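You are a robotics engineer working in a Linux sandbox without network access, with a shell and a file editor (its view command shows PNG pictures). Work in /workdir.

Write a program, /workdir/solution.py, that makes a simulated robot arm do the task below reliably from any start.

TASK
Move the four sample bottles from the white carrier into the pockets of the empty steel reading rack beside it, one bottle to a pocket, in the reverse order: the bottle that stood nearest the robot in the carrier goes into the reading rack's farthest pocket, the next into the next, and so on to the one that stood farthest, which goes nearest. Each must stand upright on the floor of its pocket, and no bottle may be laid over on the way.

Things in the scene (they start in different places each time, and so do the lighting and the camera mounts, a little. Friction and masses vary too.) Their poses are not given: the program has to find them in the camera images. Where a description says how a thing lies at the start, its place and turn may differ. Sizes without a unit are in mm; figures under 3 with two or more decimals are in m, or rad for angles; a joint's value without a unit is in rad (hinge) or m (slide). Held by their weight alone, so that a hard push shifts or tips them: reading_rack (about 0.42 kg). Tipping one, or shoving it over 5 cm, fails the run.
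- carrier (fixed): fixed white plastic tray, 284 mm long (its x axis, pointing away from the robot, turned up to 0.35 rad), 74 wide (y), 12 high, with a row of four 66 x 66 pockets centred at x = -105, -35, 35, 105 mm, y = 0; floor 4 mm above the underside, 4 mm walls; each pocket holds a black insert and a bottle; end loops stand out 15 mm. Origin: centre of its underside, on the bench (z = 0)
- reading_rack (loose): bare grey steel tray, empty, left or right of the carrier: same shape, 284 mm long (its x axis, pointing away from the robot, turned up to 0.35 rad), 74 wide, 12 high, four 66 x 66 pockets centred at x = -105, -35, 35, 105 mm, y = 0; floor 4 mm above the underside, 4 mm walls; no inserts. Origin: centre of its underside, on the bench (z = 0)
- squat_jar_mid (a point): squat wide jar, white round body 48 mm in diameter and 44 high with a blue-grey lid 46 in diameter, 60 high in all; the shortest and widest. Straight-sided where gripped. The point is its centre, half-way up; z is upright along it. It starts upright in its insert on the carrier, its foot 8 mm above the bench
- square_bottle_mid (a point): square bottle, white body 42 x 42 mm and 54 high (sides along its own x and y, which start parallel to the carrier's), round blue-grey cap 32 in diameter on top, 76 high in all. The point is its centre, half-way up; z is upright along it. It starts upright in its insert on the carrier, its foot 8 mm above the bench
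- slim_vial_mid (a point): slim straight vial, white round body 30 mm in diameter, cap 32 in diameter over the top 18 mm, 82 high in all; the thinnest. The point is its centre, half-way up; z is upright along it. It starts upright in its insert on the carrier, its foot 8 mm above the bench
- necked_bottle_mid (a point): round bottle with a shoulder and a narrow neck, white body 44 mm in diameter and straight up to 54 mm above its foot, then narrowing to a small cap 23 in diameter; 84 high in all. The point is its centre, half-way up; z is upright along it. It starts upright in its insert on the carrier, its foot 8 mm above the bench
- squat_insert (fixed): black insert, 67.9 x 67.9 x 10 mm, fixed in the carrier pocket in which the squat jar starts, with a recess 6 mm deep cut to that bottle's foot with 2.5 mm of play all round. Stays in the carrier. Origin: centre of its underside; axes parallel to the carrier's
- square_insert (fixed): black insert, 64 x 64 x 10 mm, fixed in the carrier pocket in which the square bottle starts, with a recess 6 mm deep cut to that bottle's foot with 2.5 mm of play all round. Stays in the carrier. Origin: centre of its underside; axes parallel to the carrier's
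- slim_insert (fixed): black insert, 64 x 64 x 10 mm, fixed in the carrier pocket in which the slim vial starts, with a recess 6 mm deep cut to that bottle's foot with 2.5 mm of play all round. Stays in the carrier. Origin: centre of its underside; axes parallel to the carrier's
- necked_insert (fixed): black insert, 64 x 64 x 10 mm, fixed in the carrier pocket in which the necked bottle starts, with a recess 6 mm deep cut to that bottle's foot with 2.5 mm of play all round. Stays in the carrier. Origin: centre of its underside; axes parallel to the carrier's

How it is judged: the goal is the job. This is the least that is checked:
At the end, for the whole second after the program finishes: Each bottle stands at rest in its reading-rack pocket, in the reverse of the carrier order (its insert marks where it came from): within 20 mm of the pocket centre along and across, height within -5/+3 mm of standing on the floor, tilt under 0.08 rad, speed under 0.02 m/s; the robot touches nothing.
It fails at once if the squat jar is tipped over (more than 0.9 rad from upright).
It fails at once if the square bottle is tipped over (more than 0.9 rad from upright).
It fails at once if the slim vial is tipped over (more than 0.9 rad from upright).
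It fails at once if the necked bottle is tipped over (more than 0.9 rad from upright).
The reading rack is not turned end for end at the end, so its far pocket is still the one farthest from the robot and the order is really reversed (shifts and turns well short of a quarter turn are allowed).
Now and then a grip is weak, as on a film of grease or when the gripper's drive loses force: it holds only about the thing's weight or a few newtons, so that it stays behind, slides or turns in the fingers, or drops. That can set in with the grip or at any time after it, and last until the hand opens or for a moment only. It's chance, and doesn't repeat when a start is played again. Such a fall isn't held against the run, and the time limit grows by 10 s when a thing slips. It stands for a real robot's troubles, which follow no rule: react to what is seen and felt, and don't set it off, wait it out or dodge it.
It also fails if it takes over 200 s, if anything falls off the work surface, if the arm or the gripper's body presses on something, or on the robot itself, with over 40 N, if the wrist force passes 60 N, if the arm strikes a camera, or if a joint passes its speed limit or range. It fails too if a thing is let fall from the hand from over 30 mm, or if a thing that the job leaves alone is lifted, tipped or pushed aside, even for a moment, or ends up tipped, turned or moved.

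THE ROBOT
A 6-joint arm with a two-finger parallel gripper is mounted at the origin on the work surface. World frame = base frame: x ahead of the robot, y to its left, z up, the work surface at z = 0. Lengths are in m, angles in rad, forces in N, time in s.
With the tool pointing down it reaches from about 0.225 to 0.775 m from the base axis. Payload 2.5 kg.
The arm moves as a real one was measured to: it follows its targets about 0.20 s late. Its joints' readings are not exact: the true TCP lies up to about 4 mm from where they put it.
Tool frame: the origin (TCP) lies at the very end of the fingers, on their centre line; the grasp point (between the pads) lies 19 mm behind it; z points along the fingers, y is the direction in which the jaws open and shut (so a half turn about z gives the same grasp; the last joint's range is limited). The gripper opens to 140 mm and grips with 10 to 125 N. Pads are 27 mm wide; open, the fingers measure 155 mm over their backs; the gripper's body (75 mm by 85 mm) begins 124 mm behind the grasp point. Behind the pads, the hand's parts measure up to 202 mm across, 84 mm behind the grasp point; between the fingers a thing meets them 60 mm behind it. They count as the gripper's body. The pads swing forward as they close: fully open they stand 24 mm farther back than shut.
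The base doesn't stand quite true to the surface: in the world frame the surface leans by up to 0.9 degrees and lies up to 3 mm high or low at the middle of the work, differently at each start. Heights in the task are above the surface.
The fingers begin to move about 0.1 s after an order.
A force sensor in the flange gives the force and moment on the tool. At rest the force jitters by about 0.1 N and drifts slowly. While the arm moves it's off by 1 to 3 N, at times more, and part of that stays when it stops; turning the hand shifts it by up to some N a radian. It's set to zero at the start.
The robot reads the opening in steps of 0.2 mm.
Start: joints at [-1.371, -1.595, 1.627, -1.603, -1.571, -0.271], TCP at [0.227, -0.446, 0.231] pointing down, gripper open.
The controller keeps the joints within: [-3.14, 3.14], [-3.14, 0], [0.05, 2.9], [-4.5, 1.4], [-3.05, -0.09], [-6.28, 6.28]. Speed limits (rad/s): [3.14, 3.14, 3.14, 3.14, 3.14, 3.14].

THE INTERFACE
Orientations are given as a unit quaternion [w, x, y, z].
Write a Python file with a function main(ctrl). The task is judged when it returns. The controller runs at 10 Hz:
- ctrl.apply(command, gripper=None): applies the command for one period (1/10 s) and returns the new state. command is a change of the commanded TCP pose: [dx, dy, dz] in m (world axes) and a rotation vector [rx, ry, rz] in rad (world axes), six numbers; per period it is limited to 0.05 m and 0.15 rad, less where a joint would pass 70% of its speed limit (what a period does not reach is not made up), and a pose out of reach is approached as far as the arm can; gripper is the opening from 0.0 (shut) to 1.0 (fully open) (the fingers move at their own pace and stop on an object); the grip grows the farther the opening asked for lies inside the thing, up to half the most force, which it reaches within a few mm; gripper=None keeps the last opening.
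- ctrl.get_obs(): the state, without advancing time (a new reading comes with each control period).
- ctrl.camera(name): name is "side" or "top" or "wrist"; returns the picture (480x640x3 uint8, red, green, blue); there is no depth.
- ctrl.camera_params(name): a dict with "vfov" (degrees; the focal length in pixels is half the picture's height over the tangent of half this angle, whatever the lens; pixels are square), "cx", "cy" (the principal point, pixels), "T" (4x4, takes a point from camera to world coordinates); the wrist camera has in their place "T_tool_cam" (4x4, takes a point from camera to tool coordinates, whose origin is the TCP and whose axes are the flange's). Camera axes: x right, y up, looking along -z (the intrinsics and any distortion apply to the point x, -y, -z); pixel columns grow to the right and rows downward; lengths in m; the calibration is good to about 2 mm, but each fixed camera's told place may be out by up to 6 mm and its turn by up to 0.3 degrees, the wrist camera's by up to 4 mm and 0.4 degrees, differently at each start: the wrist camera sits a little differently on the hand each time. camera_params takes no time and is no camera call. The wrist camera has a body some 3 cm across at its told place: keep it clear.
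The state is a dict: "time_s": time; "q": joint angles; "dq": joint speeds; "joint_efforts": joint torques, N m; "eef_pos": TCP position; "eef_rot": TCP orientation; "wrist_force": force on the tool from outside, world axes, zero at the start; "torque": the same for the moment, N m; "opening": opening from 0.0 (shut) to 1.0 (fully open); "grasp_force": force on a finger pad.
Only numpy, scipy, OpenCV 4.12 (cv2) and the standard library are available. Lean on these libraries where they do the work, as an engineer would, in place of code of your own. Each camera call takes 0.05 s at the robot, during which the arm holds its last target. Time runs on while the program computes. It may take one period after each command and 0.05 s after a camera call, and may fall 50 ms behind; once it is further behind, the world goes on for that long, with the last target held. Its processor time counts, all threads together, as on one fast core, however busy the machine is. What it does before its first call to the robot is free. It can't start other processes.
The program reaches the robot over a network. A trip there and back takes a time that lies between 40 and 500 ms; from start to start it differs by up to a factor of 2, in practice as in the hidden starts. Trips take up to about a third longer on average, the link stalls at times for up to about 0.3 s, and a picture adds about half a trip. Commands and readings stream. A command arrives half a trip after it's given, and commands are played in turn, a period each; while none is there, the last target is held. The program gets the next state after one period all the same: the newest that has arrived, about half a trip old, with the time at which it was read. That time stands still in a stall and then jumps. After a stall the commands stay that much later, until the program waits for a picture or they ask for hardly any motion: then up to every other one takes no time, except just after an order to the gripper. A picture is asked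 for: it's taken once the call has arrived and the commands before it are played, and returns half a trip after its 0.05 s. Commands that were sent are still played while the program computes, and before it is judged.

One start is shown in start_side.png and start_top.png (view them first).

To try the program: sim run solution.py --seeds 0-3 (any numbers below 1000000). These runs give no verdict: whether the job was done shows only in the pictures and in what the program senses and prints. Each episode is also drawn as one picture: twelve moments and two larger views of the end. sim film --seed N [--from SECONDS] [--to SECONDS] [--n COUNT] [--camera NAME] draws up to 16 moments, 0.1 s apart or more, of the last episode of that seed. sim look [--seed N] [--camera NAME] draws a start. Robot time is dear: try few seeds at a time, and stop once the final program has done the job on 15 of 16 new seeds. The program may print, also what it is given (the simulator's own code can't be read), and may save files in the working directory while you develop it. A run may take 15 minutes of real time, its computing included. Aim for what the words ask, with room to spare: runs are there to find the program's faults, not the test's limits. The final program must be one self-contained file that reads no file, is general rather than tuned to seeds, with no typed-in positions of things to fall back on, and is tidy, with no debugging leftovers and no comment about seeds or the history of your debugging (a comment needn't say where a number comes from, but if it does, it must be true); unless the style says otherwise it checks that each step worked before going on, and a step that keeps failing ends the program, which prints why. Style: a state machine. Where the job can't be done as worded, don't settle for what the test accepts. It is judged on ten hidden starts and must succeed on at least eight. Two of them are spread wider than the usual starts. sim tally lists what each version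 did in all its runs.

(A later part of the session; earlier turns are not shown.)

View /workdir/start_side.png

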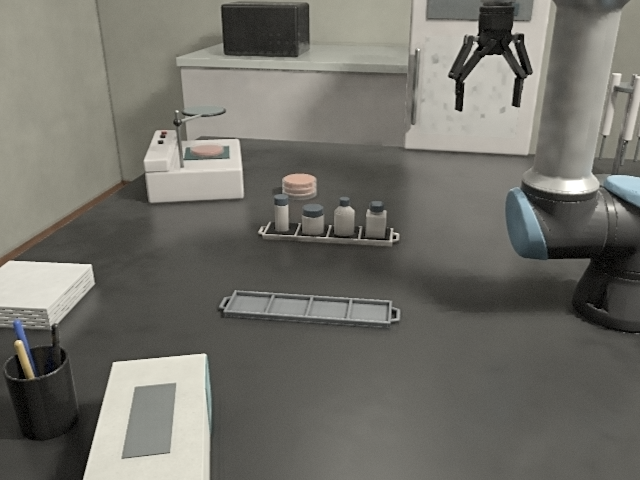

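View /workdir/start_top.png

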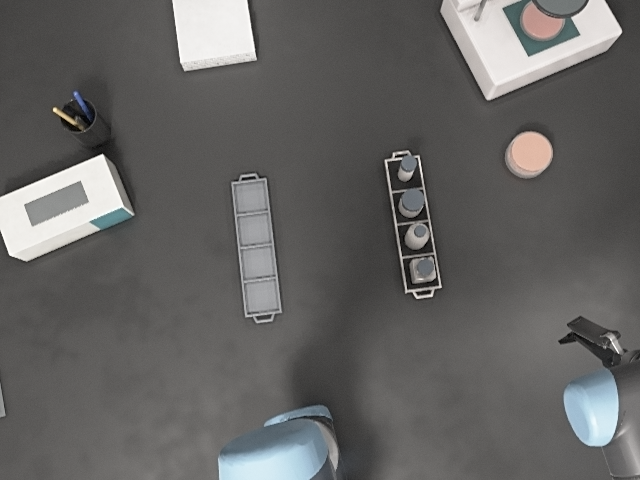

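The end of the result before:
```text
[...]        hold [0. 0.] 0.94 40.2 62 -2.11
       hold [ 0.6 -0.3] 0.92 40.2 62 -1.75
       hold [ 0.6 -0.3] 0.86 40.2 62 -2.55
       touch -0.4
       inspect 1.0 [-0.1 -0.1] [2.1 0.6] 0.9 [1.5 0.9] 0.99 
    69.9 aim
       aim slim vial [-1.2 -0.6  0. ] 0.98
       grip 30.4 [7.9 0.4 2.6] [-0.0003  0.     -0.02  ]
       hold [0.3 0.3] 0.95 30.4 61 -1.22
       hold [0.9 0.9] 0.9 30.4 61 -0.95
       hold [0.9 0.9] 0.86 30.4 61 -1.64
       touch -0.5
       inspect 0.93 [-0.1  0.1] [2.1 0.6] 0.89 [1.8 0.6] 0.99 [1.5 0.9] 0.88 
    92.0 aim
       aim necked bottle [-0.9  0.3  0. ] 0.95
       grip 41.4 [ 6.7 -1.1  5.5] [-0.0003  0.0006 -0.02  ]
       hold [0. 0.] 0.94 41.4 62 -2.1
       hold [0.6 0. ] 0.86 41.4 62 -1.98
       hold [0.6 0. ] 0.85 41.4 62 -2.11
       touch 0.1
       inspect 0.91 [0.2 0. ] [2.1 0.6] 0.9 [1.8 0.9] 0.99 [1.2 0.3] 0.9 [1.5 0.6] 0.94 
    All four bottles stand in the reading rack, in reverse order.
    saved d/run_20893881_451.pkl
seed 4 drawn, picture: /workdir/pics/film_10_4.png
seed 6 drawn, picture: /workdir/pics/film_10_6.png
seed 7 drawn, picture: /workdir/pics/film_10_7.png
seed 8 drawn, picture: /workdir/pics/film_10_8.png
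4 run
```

```bash
cd /workdir; cat > tr.py <<'E'
import pickle,numpy as np,sys
np.set_printoptions(precision=4,suppress=True,linewidth=200)
D=pickle.load(open(sys.argv[1],'rb')); r=list(map(float,sys.argv[2:]))
for c,g,o in D['log']:
    if any(a<o['time_s']<b for a,b in zip(r[::2],r[1::2])): print(round(o['time_s'],2),g and round(g*140),o['eef_pos'],o['wrist_force'].round(1),o['torque'].round(2),round(o['opening']*140,1),round(o['grasp_force'],1))
E
python3 tr.py d/run_20914687_451.pkl 85 88.5 94.4 97 104 111.5 | cut -c1-110; echo;  python3 tr.py d/run_20893881_451.pkl 20.5 24; echo;  python3 tr.py d/run_20876683_451.pkl 63 66
```

```text
85.09 None [0.629  0.2009 0.0298] [ 3.2 -1.8  0.2] [-0.03 -0.09  0.03] 74.0 0.0
85.19 None [0.629  0.2009 0.0287] [ 3.2 -1.9  0. ] [-0.03 -0.09  0.02] 74.0 0.0
85.29 56 [0.629  0.2009 0.0283] [ 3.2 -1.8  0.2] [-0.02 -0.1   0.03] 74.0 0.0
85.39 52 [0.629  0.2009 0.0281] [ 3.2 -1.8  0. ] [-0.03 -0.1   0.03] 74.0 0.0
85.49 48 [0.6291 0.2009 0.0281] [ 3.2 -1.9 -0. ] [-0.03 -0.11  0.03] 66.1 0.0
85.59 44 [0.6291 0.2009 0.0281] [ 3.2 -1.8 -0.1] [-0.04 -0.11  0.05] 52.3 0.0
85.69 40 [0.629  0.2007 0.0281] [ 0.5 -6.5  3.3] [-1.51  0.73  0.01] 48.4 2.1
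85.79 36 [0.6292 0.2006 0.0285] [ 0.7 -3.7  7.1] [-0.9   0.77  0.02] 45.8 45.1
85.9 None [0.6293 0.2007 0.0286] [ 0.8 -3.5  7. ] [-0.76  0.69  0.02] 45.0 62.4
86.28 None [0.6292 0.2008 0.0282] [ 2.9 -2.3  1.9] [-0.34 -0.04  0.04] 46.8 24.6
86.38 None [0.6292 0.2008 0.0282] [ 2.9 -2.6  1.6] [-0.34 -0.05  0.04] 46.8 24.5
86.47 None [0.6291 0.2008 0.0283] [ 3.2 -2.  -1.1] [-0.14 -0.27  0.02] 46.8 24.4
86.58 None [0.6289 0.2009 0.029 ] [ 3.  -1.5 -2.1] [-0.03 -0.11  0.02] 46.8 24.3
86.67 None [0.6289 0.2009 0.0307] [ 3.2 -1.7 -2.3] [-0.02 -0.1   0.02] 46.8 24.3
86.77 None [0.6289 0.2009 0.0331] [ 2.9 -1.6 -2.1] [-0.04 -0.1   0.03] 46.8 24.3
86.88 None [0.6289 0.2009 0.0361] [ 2.8 -1.9 -2.4] [-0.03 -0.1   0.03] 46.8 24.3
86.97 None [0.6289 0.2009 0.0385] [ 2.9 -1.4 -2.1] [-0.03 -0.1   0.03] 46.8 24.3
87.08 None [0.6289 0.2009 0.0399] [ 3.1 -1.9 -2.2] [-0.04 -0.11  0.04] 46.8 24.3
87.18 None [0.6289 0.2009 0.0406] [ 3.1 -1.8 -2.1] [-0.04 -0.11  0.04] 46.8 24.3
87.56 None [0.6289 0.2009 0.0408] [ 3.3 -1.9 -2. ] [-0.03 -0.1   0.03] 46.8 24.3
87.66 None [0.6289 0.2009 0.0409] [ 3.3 -1.9 -2.1] [-0.04 -0.09  0.04] 46.8 24.3
87.76 None [0.6289 0.2009 0.0406] [ 3.  -1.9 -2.1] [-0.03 -0.1   0.04] 46.8 24.3
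87.86 None [0.6289 0.2009 0.0401] [ 3.4 -1.9 -1.9] [-0.03 -0.1   0.03] 46.8 24.3
87.96 None [0.6289 0.2009 0.0391] [ 3.3 -1.7 -1.8] [-0.03 -0.09  0.02] 46.8 24.3
88.06 None [0.6289 0.2009 0.0383] [ 3.2 -1.9 -1.9] [-0.05 -0.09  0.04] 46.8 24.3
88.16 None [0.6289 0.2009 0.0377] [ 3.3 -1.8 -1.6] [-0.03 -0.1   0.03] 46.8 24.3
88.25 None [0.6289 0.2009 0.0371] [ 3.2 -1.5 -1.5] [-0.03 -0.09  0.04] 46.8 24.3
88.36 None [0.6289 0.2009 0.0363] [ 3.4 -1.6 -1.4] [-0.04 -0.11  0.04] 46.8 24.3
88.46 None [0.6289 0.2009 0.0355] [ 3.1 -1.5 -1.6] [-0.02 -0.1   0.03] 46.8 24.3
94.43 52 [0.6292 0.2015 0.0281] [ 3.2 -1.4  0.6] [-0.04 -0.09  0.02] 74.0 0.0
94.53 48 [0.6292 0.2015 0.0281] [ 3.2 -1.4  0.6] [-0.02 -0.1   0.03] 66.1 0.0
94.64 44 [0.6292 0.2015 0.0281] [ 3.1 -1.2  0.4] [-0.03 -0.09  0.03] 52.1 0.0
94.73 40 [0.6292 0.2013 0.0281] [ 0.3 -6.2  4.2] [-1.51  0.81  0.01] 48.4 2.2
94.83 36 [0.6293 0.2012 0.0285] [ 1.2 -3.5  7.9] [-0.88  0.75  0.03] 45.8 45.1
94.93 None [0.6294 0.2012 0.0286] [ 1.3 -3.6  5.2] [-0.76  0.64  0.03] 45.0 62.4
95.33 None [0.6292 0.2014 0.0282] [ 2.9 -2.3  1.5] [-0.23  0.    0.03] 47.4 12.6
95.42 None [0.6292 0.2014 0.0282] [ 2.9 -2.4  1.6] [-0.24 -0.01  0.03] 47.4 12.6
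95.52 None [0.6292 0.2014 0.0282] [ 3.8 -2.2 -1. ] [-0.11 -0.25  0.03] 47.4 12.4
95.62 None [0.6291 0.2014 0.029 ] [ 3.3 -2.4 -0.8] [-0.08 -0.1   0.04] 47.4 12.2
95.72 None [0.6291 0.2015 0.0308] [ 3.1 -1.8 -1.2] [-0.07 -0.07  0.03] 47.4 11.7
95.82 None [0.6291 0.2015 0.0334] [ 3.2 -2.2 -1.4] [-0.09 -0.08  0.04] 47.4 11.0
95.92 None [0.6291 0.2014 0.0362] [ 3.2 -2.1 -1. ] [-0.1  -0.08  0.03] 47.4 10.2
96.03 None [0.6291 0.2015 0.0388] [ 3.3 -2.  -1.2] [-0.1  -0.07  0.03] 47.2 11.8
96.12 None [0.6291 0.2014 0.04  ] [ 3.3 -2.  -1.5] [-0.09 -0.1   0.03] 47.0 12.5
96.22 None [0.6291 0.2015 0.0406] [ 3.2 -2.  -1.4] [-0.07 -0.1   0.03] 47.0 12.6
96.6 None [0.6291 0.2015 0.0409] [ 3.4 -1.6 -1.4] [-0.04 -0.16  0.03] 47.0 12.6
96.71 None [0.6291 0.2015 0.0409] [ 3.4 -1.9 -1.2] [-0.04 -0.14  0.03] 47.0 12.6
96.8 None [0.6291 0.2015 0.0408] [ 2.7 -2.2  1.1] [-0.15  0.12  0.04] 47.0 12.7
96.91 None [0.6292 0.2014 0.0403] [ 3.1 -2.3  1.2] [-0.2  -0.05  0.04] 47.0 13.0
104.25 None [0.629  0.202  0.0408] [ 3.  -1.5 -2.1] [-0.03 -0.11  0.03] 45.0 61.9
104.35 None [0.629  0.202  0.0408] [ 3.2 -1.4 -2.1] [-0.02 -0.1   0.04] 45.0 61.9
104.45 None [0.629  0.2019 0.0408] [ 3.  -1.6 -2.2] [-0.01 -0.11  0.02] 45.0 61.9
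104.55 None [0.6288 0.2016 0.0408] [ 3.1 -1.4 -2. ] [-0.02 -0.1   0.04] 45.0 61.9
104.65 None [0.6286 0.2007 0.0409] [ 3.2 -1.7 -2.2] [-0.01 -0.11  0.02] 45.0 61.9
104.75 None [0.6282 0.1995 0.0408] [ 3.1 -1.3 -1.8] [-0.02 -0.1   0.02] 45.0 61.9
104.85 None [0.6279 0.1982 0.0408] [ 3.1 -1.4 -2.1] [-0.05 -0.09  0.03] 45.0 61.9
104.95 None [0.6276 0.1973 0.0408] [ 3.3 -1.7 -2. ] [-0.04 -0.1   0.02] 45.0 61.9
105.05 None [0.6274 0.1967 0.0408] [ 2.9 -1.6 -2.2] [-0.03 -0.1   0.02] 45.0 61.9
105.14 None [0.6273 0.1962 0.0409] [ 3.1 -1.3 -2.1] [-0.02 -0.1   0.03] 45.0 61.9
105.26 None [0.6268 0.1949 0.0408] [ 3.5 -1.1 -2. ] [ 0.01 -0.11  0.02] 45.0 61.9
105.35 None [0.6262 0.1925 0.0408] [ 2.7 -1.  -2.2] [ 0.02 -0.11  0.03] 45.0 61.9
105.45 None [0.6249 0.1883 0.0408] [ 3.1 -1.2 -2. ] [ 0.01 -0.12  0.03] 45.0 61.9
105.56 None [0.623  0.1819 0.0408] [ 3.1 -0.7 -1.7] [ 0.02 -0.1   0.03] 45.0 61.9
105.65 None [0.6212 0.1755 0.0409] [ 3.1 -1.5 -1.9] [-0.01 -0.1   0.03] 45.0 61.9
105.75 None [0.6189 0.1678 0.0409] [ 3.8 -1.7 -1.5] [-0.02 -0.11  0.02] 45.0 61.9
105.85 None [0.6165 0.1598 0.0409] [ 3.2 -1.5 -2. ] [-0.04 -0.1   0.03] 45.0 61.9
105.95 None [0.6143 0.1522 0.0409] [ 3.2 -2.1 -2.3] [-0.06 -0.1   0.04] 45.0 61.9
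106.05 None [0.6123 0.1454 0.041 ] [ 3.5 -1.9 -1.6] [-0.05 -0.1   0.03] 45.0 61.9
106.15 None [0.6106 0.14   0.041 ] [ 3.  -1.5 -1.8] [-0.06 -0.1   0.03] 45.0 61.9
106.25 None [0.6095 0.1362 0.041 ] [ 3.1 -1.9 -2.3] [-0.06 -0.08  0.03] 45.0 61.9
106.35 None [0.6088 0.1341 0.041 ] [ 2.9 -1.8 -1.8] [-0.05 -0.11  0.03] 45.0 61.9
106.45 None [0.6086 0.1333 0.041 ] [ 3.  -1.5 -1.8] [-0.04 -0.11  0.03] 45.0 61.9
106.55 None [0.6085 0.1329 0.041 ] [ 2.8 -1.3 -1.8] [-0.02 -0.09  0.03] 45.0 61.9
106.65 None [0.6084 0.1328 0.041 ] [ 2.3 -1.4 -1.8] [-0.01 -0.08  0.03] 45.0 61.9
106.76 None [0.6084 0.1327 0.041 ] [ 2.2 -1.3 -1.9] [-0.02 -0.08  0.02] 45.0 61.9
106.85 None [0.6084 0.1327 0.041 ] [ 2.4 -0.8 -1.9] [-0.02 -0.05  0.01] 45.0 61.9
106.95 None [0.6084 0.1327 0.041 ] [ 2.3 -0.9 -2.3] [ 0.   -0.05  0.  ] 45.0 61.9
107.05 None [0.6084 0.1328 0.041 ] [ 1.4 -0.4 -1.7] [ 0.01 -0.03  0.  ] 45.0 61.9
107.15 None [0.6084 0.1327 0.041 ] [ 1.1 -0.7 -1.9] [ 0.01 -0.05 -0.  ] 45.0 61.9
107.26 None [0.6082 0.1326 0.041 ] [ 1.  -0.1 -2.1] [ 0.02 -0.05  0.  ] 45.0 61.9
107.35 None [0.6075 0.1321 0.041 ] [ 1.   0.1 -1.8] [ 0.03 -0.07  0.  ] 45.0 61.9
107.45 None [0.6058 0.1308 0.0409] [ 0.9 -0.3 -1.9] [ 0.03 -0.06 -0.01] 45.0 61.9
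107.55 None [0.6029 0.1287 0.041 ] [ 1.2 -0.2 -2.2] [ 0.03 -0.07 -0.01] 45.0 61.9
107.65 None [0.5987 0.1256 0.0411] [ 1.3  0.  -1.6] [ 0.03 -0.06 -0.  ] 45.0 61.9
107.76 None [0.5927 0.1212 0.0412] [ 1.2 -0.  -1.8] [ 0.03 -0.05  0.  ] 45.0 61.9
107.86 None [0.5861 0.1163 0.0412] [ 1.1 -0.2 -1.5] [ 0.03 -0.06  0.  ] 45.0 61.9
107.95 None [0.579  0.111  0.0413] [ 0.7 -0.2 -1.7] [ 0.02 -0.06  0.  ] 45.0 61.9
108.05 None [0.5703 0.1047 0.0414] [ 1.  -0.2 -1.6] [ 0.02 -0.05  0.01] 45.0 61.9
108.16 None [0.5601 0.0971 0.0415] [ 0.8 -0.3 -1.9] [ 0.03 -0.06 -0.01] 45.0 61.9
108.26 None [0.5499 0.0897 0.0416] [ 0.9 -0.7 -2. ] [ 0.02 -0.05 -0.  ] 45.0 61.9
108.35 None [0.5401 0.0825 0.0418] [ 0.5  0.1 -1.4] [ 0.01 -0.04  0.  ] 45.0 61.9
108.46 None [0.5283 0.0738 0.0419] [ 0.6  0.  -1.4] [ 0.01 -0.03 -0.01] 45.0 61.9
108.55 None [0.5181 0.0663 0.042 ] [ 0.9  0.2 -1. ] [ 0.01 -0.03 -0.  ] 45.0 61.9
108.65 None [0.5069 0.0582 0.0421] [ 0.8 -0.6 -1.9] [ 0.   -0.03 -0.  ] 45.0 61.9
108.75 None [0.496  0.0502 0.0422] [ 0.4 -0.4 -1.6] [-0.   -0.02 -0.  ] 45.0 61.9
108.86 None [0.4846 0.0418 0.0423] [ 0.8 -0.8 -2. ] [-0.   -0.03 -0.  ] 45.0 61.9
108.95 None [0.4753 0.0352 0.0423] [ 0.6 -0.1 -1.8] [-0.   -0.02 -0.  ] 45.0 61.9
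109.05 None [0.466  0.0284 0.0424] [ 0.7 -0.1 -1.6] [-0. -0.  0.] 45.0 61.9
109.15 None [0.4575 0.0221 0.0425] [ 0.3 -0.6 -2.2] [-0.01 -0.01  0.01] 45.0 61.9
109.26 None [0.4493 0.0162 0.0425] [ 1.  -0.7 -2.5] [-0.02 -0.   -0.01] 45.0 61.9
109.36 None [0.4429 0.0116 0.0425] [ 0.9 -0.1 -2.1] [-0.02  0.   -0.01] 45.0 61.9
109.45 None [0.4381 0.0082 0.0426] [ 1.  -0.9 -2. ] [-0.03 -0.02  0.01] 45.0 61.9
109.55 None [0.434  0.0052 0.0426] [ 0.8 -0.5 -1.9] [-0.03 -0.   -0.01] 45.0 61.9
109.65 None [0.4314 0.0033 0.0426] [ 1.  -0.2 -2.2] [-0.02 -0.02  0.01] 45.0 61.9
109.75 None [0.4299 0.0023 0.0426] [ 0.5 -0.1 -1.9] [-0.   -0.01 -0.  ] 45.0 61.9
109.85 None [0.4293 0.0018 0.0426] [ 0.7 -0.4 -2.2] [-0.   -0.01 -0.01] 45.0 61.9
109.95 None [0.429  0.0017 0.0426] [ 0.9 -0.2 -1.8] [-0.   -0.04 -0.  ] 45.0 61.9
110.05 None [0.4289 0.0016 0.0426] [ 1.7 -0.  -1.4] [ 0.   -0.05 -0.01] 45.0 61.9
110.16 None [0.4289 0.0016 0.0425] [ 1.7 -0.7 -1.8] [-0.02 -0.05  0.  ] 45.0 61.9
110.25 None [0.4289 0.0016 0.0426] [ 1.7 -1.3 -1.8] [-0.03 -0.06  0.01] 45.0 61.9
110.35 None [0.4289 0.0016 0.0426] [ 2.7 -1.3 -2.2] [-0.03 -0.07  0.01] 45.0 61.9
110.45 None [0.4289 0.0016 0.0426] [ 2.9 -1.5 -2.3] [-0.02 -0.09  0.03] 45.0 61.9
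110.55 None [0.4289 0.0016 0.0426] [ 3.1 -1.3 -2.1] [-0.04 -0.09  0.03] 45.0 61.9
110.65 None [0.4289 0.0016 0.0426] [ 3.2 -1.4 -2.1] [-0.03 -0.11  0.04] 45.0 61.9
110.75 None [0.4289 0.0016 0.0426] [ 3.5 -1.7 -1.9] [-0.03 -0.12  0.04] 45.0 61.9
111.12 None [0.4289 0.0016 0.0425] [ 3.7 -1.6 -2. ] [-0.04 -0.11  0.02] 44.4 67.2
111.22 None [0.4289 0.0016 0.0426] [ 3.7 -1.7 -2.1] [-0.04 -0.12  0.04] 44.4 67.2
111.33 None [0.4289 0.0016 0.0423] [ 3.7 -1.8 -1.9] [-0.03 -0.11  0.03] 44.4 67.2
111.42 None [0.4289 0.0016 0.0417] [ 3.4 -2.  -1.9] [-0.03 -0.12  0.04] 44.4 67.2

20.56 None [0.4437 0.0753 0.0407] [ 8.   0.5 -1.3] [ 0.02 -0.02 -0.07] 44.8 61.8
20.66 None [0.4436 0.0753 0.0414] [ 8.2  0.8 -1.5] [ 0.02  0.   -0.07] 44.8 61.8
21.06 None [0.4436 0.0754 0.0417] [ 8.1  1.  -1.6] [ 0.02 -0.01 -0.08] 44.8 61.8
21.15 None [0.4436 0.0753 0.0417] [ 8.   0.8 -1.4] [ 0.02 -0.01 -0.08] 45.6 46.2
21.26 None [0.4436 0.0753 0.0418] [ 8.2  0.8 -1.7] [ 0.02 -0.01 -0.07] 46.0 35.5
21.36 None [0.4437 0.0749 0.0417] [ 8.1  0.8 -1.8] [ 0.04 -0.01 -0.07] 46.0 35.3
21.45 None [0.4438 0.0741 0.0418] [ 8.3  0.9 -1.6] [ 0.02 -0.01 -0.08] 46.0 35.3
21.56 None [0.444  0.0731 0.0417] [ 8.4  0.7 -1.5] [ 0.   -0.01 -0.07] 46.0 35.3
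21.96 None [0.4442 0.0724 0.0418] [ 8.3  0.8 -1.5] [ 0.02 -0.01 -0.07] 46.0 35.3
22.06 None [0.4442 0.0724 0.0418] [ 8.1  0.8 -1.3] [ 0.03 -0.01 -0.07] 46.0 35.3
22.16 None [0.4442 0.0724 0.0416] [ 8.4  0.5 -1.4] [ 0.02 -0.01 -0.07] 46.0 35.3
22.26 None [0.4442 0.0724 0.041 ] [ 8.   0.7 -1.4] [ 0.01 -0.   -0.07] 46.0 35.3
22.36 None [0.4442 0.0724 0.0401] [ 8.3  0.5 -1.6] [ 0.01 -0.01 -0.07] 46.0 35.3
22.45 None [0.4442 0.0724 0.0393] [ 8.5  0.8 -1.4] [ 0.02 -0.02 -0.08] 46.0 35.3
22.55 None [0.4442 0.0724 0.0387] [ 8.3  0.8 -1.4] [ 0.02 -0.   -0.07] 46.0 35.3
22.65 None [0.4442 0.0724 0.0381] [ 8.5  0.5 -1.4] [ 0.01  0.   -0.07] 46.0 35.3
22.75 None [0.4442 0.0724 0.0374] [ 8.4  0.4 -1.2] [ 0.02 -0.   -0.06] 46.0 35.3
22.86 None [0.4442 0.0724 0.0366] [ 8.5  0.5 -1.1] [ 0.02  0.01 -0.07] 46.0 35.3
22.95 None [0.4442 0.0724 0.036 ] [ 8.3  0.5 -1. ] [ 0.03 -0.01 -0.07] 46.0 35.3
23.06 None [0.4442 0.0724 0.0353] [ 8.   0.8 -1.1] [ 0.02 -0.   -0.07] 46.0 35.3
23.16 None [0.4442 0.0724 0.0345] [ 8.3  1.1 -0.7] [ 0.13  0.01 -0.07] 46.0 35.3
23.25 None [0.4442 0.0724 0.0339] [ 8.4  1.1 -0.8] [ 0.17  0.02 -0.08] 46.0 35.3
23.36 None [0.4442 0.0725 0.0333] [ 8.3  1.2 -0.7] [ 0.2   0.03 -0.07] 46.0 35.3
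23.46 None [0.4442 0.0724 0.0331] [ 8.3  1.1 -0.7] [ 0.21  0.04 -0.08] 46.0 35.3
23.56 None [0.4442 0.0725 0.0328] [ 8.1  1.3 -0.6] [ 0.23  0.05 -0.07] 46.0 35.3
23.66 None [0.4442 0.0725 0.0324] [ 8.2  1.1 -0.8] [ 0.24  0.04 -0.07] 46.0 35.3
23.76 None [0.4442 0.0725 0.0319] [ 8.1  1.5 -0.8] [ 0.24  0.05 -0.06] 46.0 35.3
23.86 None [0.4442 0.0725 0.0315] [ 8.   1.3 -0.8] [ 0.25  0.04 -0.07] 46.0 35.3
23.95 None [0.4442 0.0725 0.0312] [ 8.1  1.1 -0.4] [ 0.25  0.05 -0.07] 46.0 35.3

63.1 56 [ 0.6157 -0.0849  0.0304] [-2.2  1.4  0.2] [0.06 0.04 0.04] 74.0 0.0
63.2 52 [ 0.6157 -0.0849  0.0303] [-2.2  1.3  0.5] [0.05 0.05 0.03] 74.0 0.0
63.3 48 [ 0.6157 -0.0849  0.0303] [-2.2  1.4  0.2] [0.05 0.04 0.03] 59.9 0.0
63.39 44 [ 0.6157 -0.0849  0.0303] [-2.2  1.6  0.4] [0.05 0.04 0.03] 52.1 0.0
63.49 40 [ 0.6158 -0.0853  0.0304] [-2.8 -0.6  2.3] [-0.66  0.25  0.03] 48.2 1.2
63.6 36 [ 0.6158 -0.0854  0.0308] [-5.5 -0.   7.6] [-0.52  1.16  0.04] 45.6 44.7
63.69 None [ 0.6159 -0.0854  0.0309] [-6.4  0.2  9.8] [-0.47  1.42  0.06] 45.0 61.6
63.79 None [ 0.616  -0.0852  0.0309] [-4.1  1.   7.9] [-0.08  0.73  0.05] 44.8 61.6
64.15 None [ 0.616  -0.0852  0.0309] [-4.2  0.6  6.5] [-0.12  0.61  0.06] 45.0 57.1
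64.24 None [ 0.616  -0.0852  0.0308] [-3.8  0.9  6.3] [-0.1   0.57  0.05] 45.2 53.9
64.35 None [ 0.6159 -0.0852  0.0309] [-1.9  0.5  0.8] [-0.28 -0.09  0.02] 45.2 53.6
64.45 None [ 0.6156 -0.0849  0.0316] [-2.3  1.8 -1.9] [0.06 0.05 0.04] 45.2 53.3
64.55 None [ 0.6155 -0.0849  0.0337] [-2.5  1.5 -1.6] [0.06 0.04 0.03] 45.2 53.4
64.65 None [ 0.6156 -0.0848  0.0365] [-2.5  1.6 -1.4] [0.06 0.05 0.03] 45.2 53.4
64.75 None [ 0.6156 -0.0849  0.0393] [-2.5  1.4 -1.8] [0.05 0.04 0.03] 45.2 53.4
64.85 None [ 0.6157 -0.0849  0.0413] [-2.4  1.4 -1.6] [0.05 0.05 0.02] 45.2 53.4
64.94 None [ 0.6157 -0.0849  0.0424] [-2.3  1.5 -1.6] [0.04 0.04 0.03] 45.2 53.4
65.28 None [ 0.6156 -0.0849  0.0431] [-1.9  1.3 -1.4] [0.05 0.04 0.04] 45.2 53.4
65.39 None [ 0.6156 -0.0848  0.0431] [-2.2  1.4 -1.5] [0.04 0.04 0.03] 45.2 53.4
65.49 None [ 0.6156 -0.0847  0.0431] [-2.4  1.3 -1.4] [0.04 0.05 0.03] 45.2 53.4
65.58 None [ 0.6157 -0.0843  0.0431] [-2.2  0.9 -1.6] [0.04 0.05 0.02] 45.2 53.4
65.69 None [ 0.6159 -0.0832  0.0431] [-2.1  1.4 -1.5] [0.04 0.04 0.03] 45.2 53.4
65.79 None [ 0.6162 -0.082   0.0431] [-2.3  1.6 -1.8] [0.05 0.04 0.03] 45.2 53.4
65.88 None [ 0.6164 -0.0808  0.0431] [-2.2  1.6 -1.7] [0.06 0.03 0.03] 45.2 53.4
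65.99 None [ 0.6166 -0.0797  0.0431] [-2.7  1.5 -1.6] [0.06 0.04 0.04] 45.2 53.4
```

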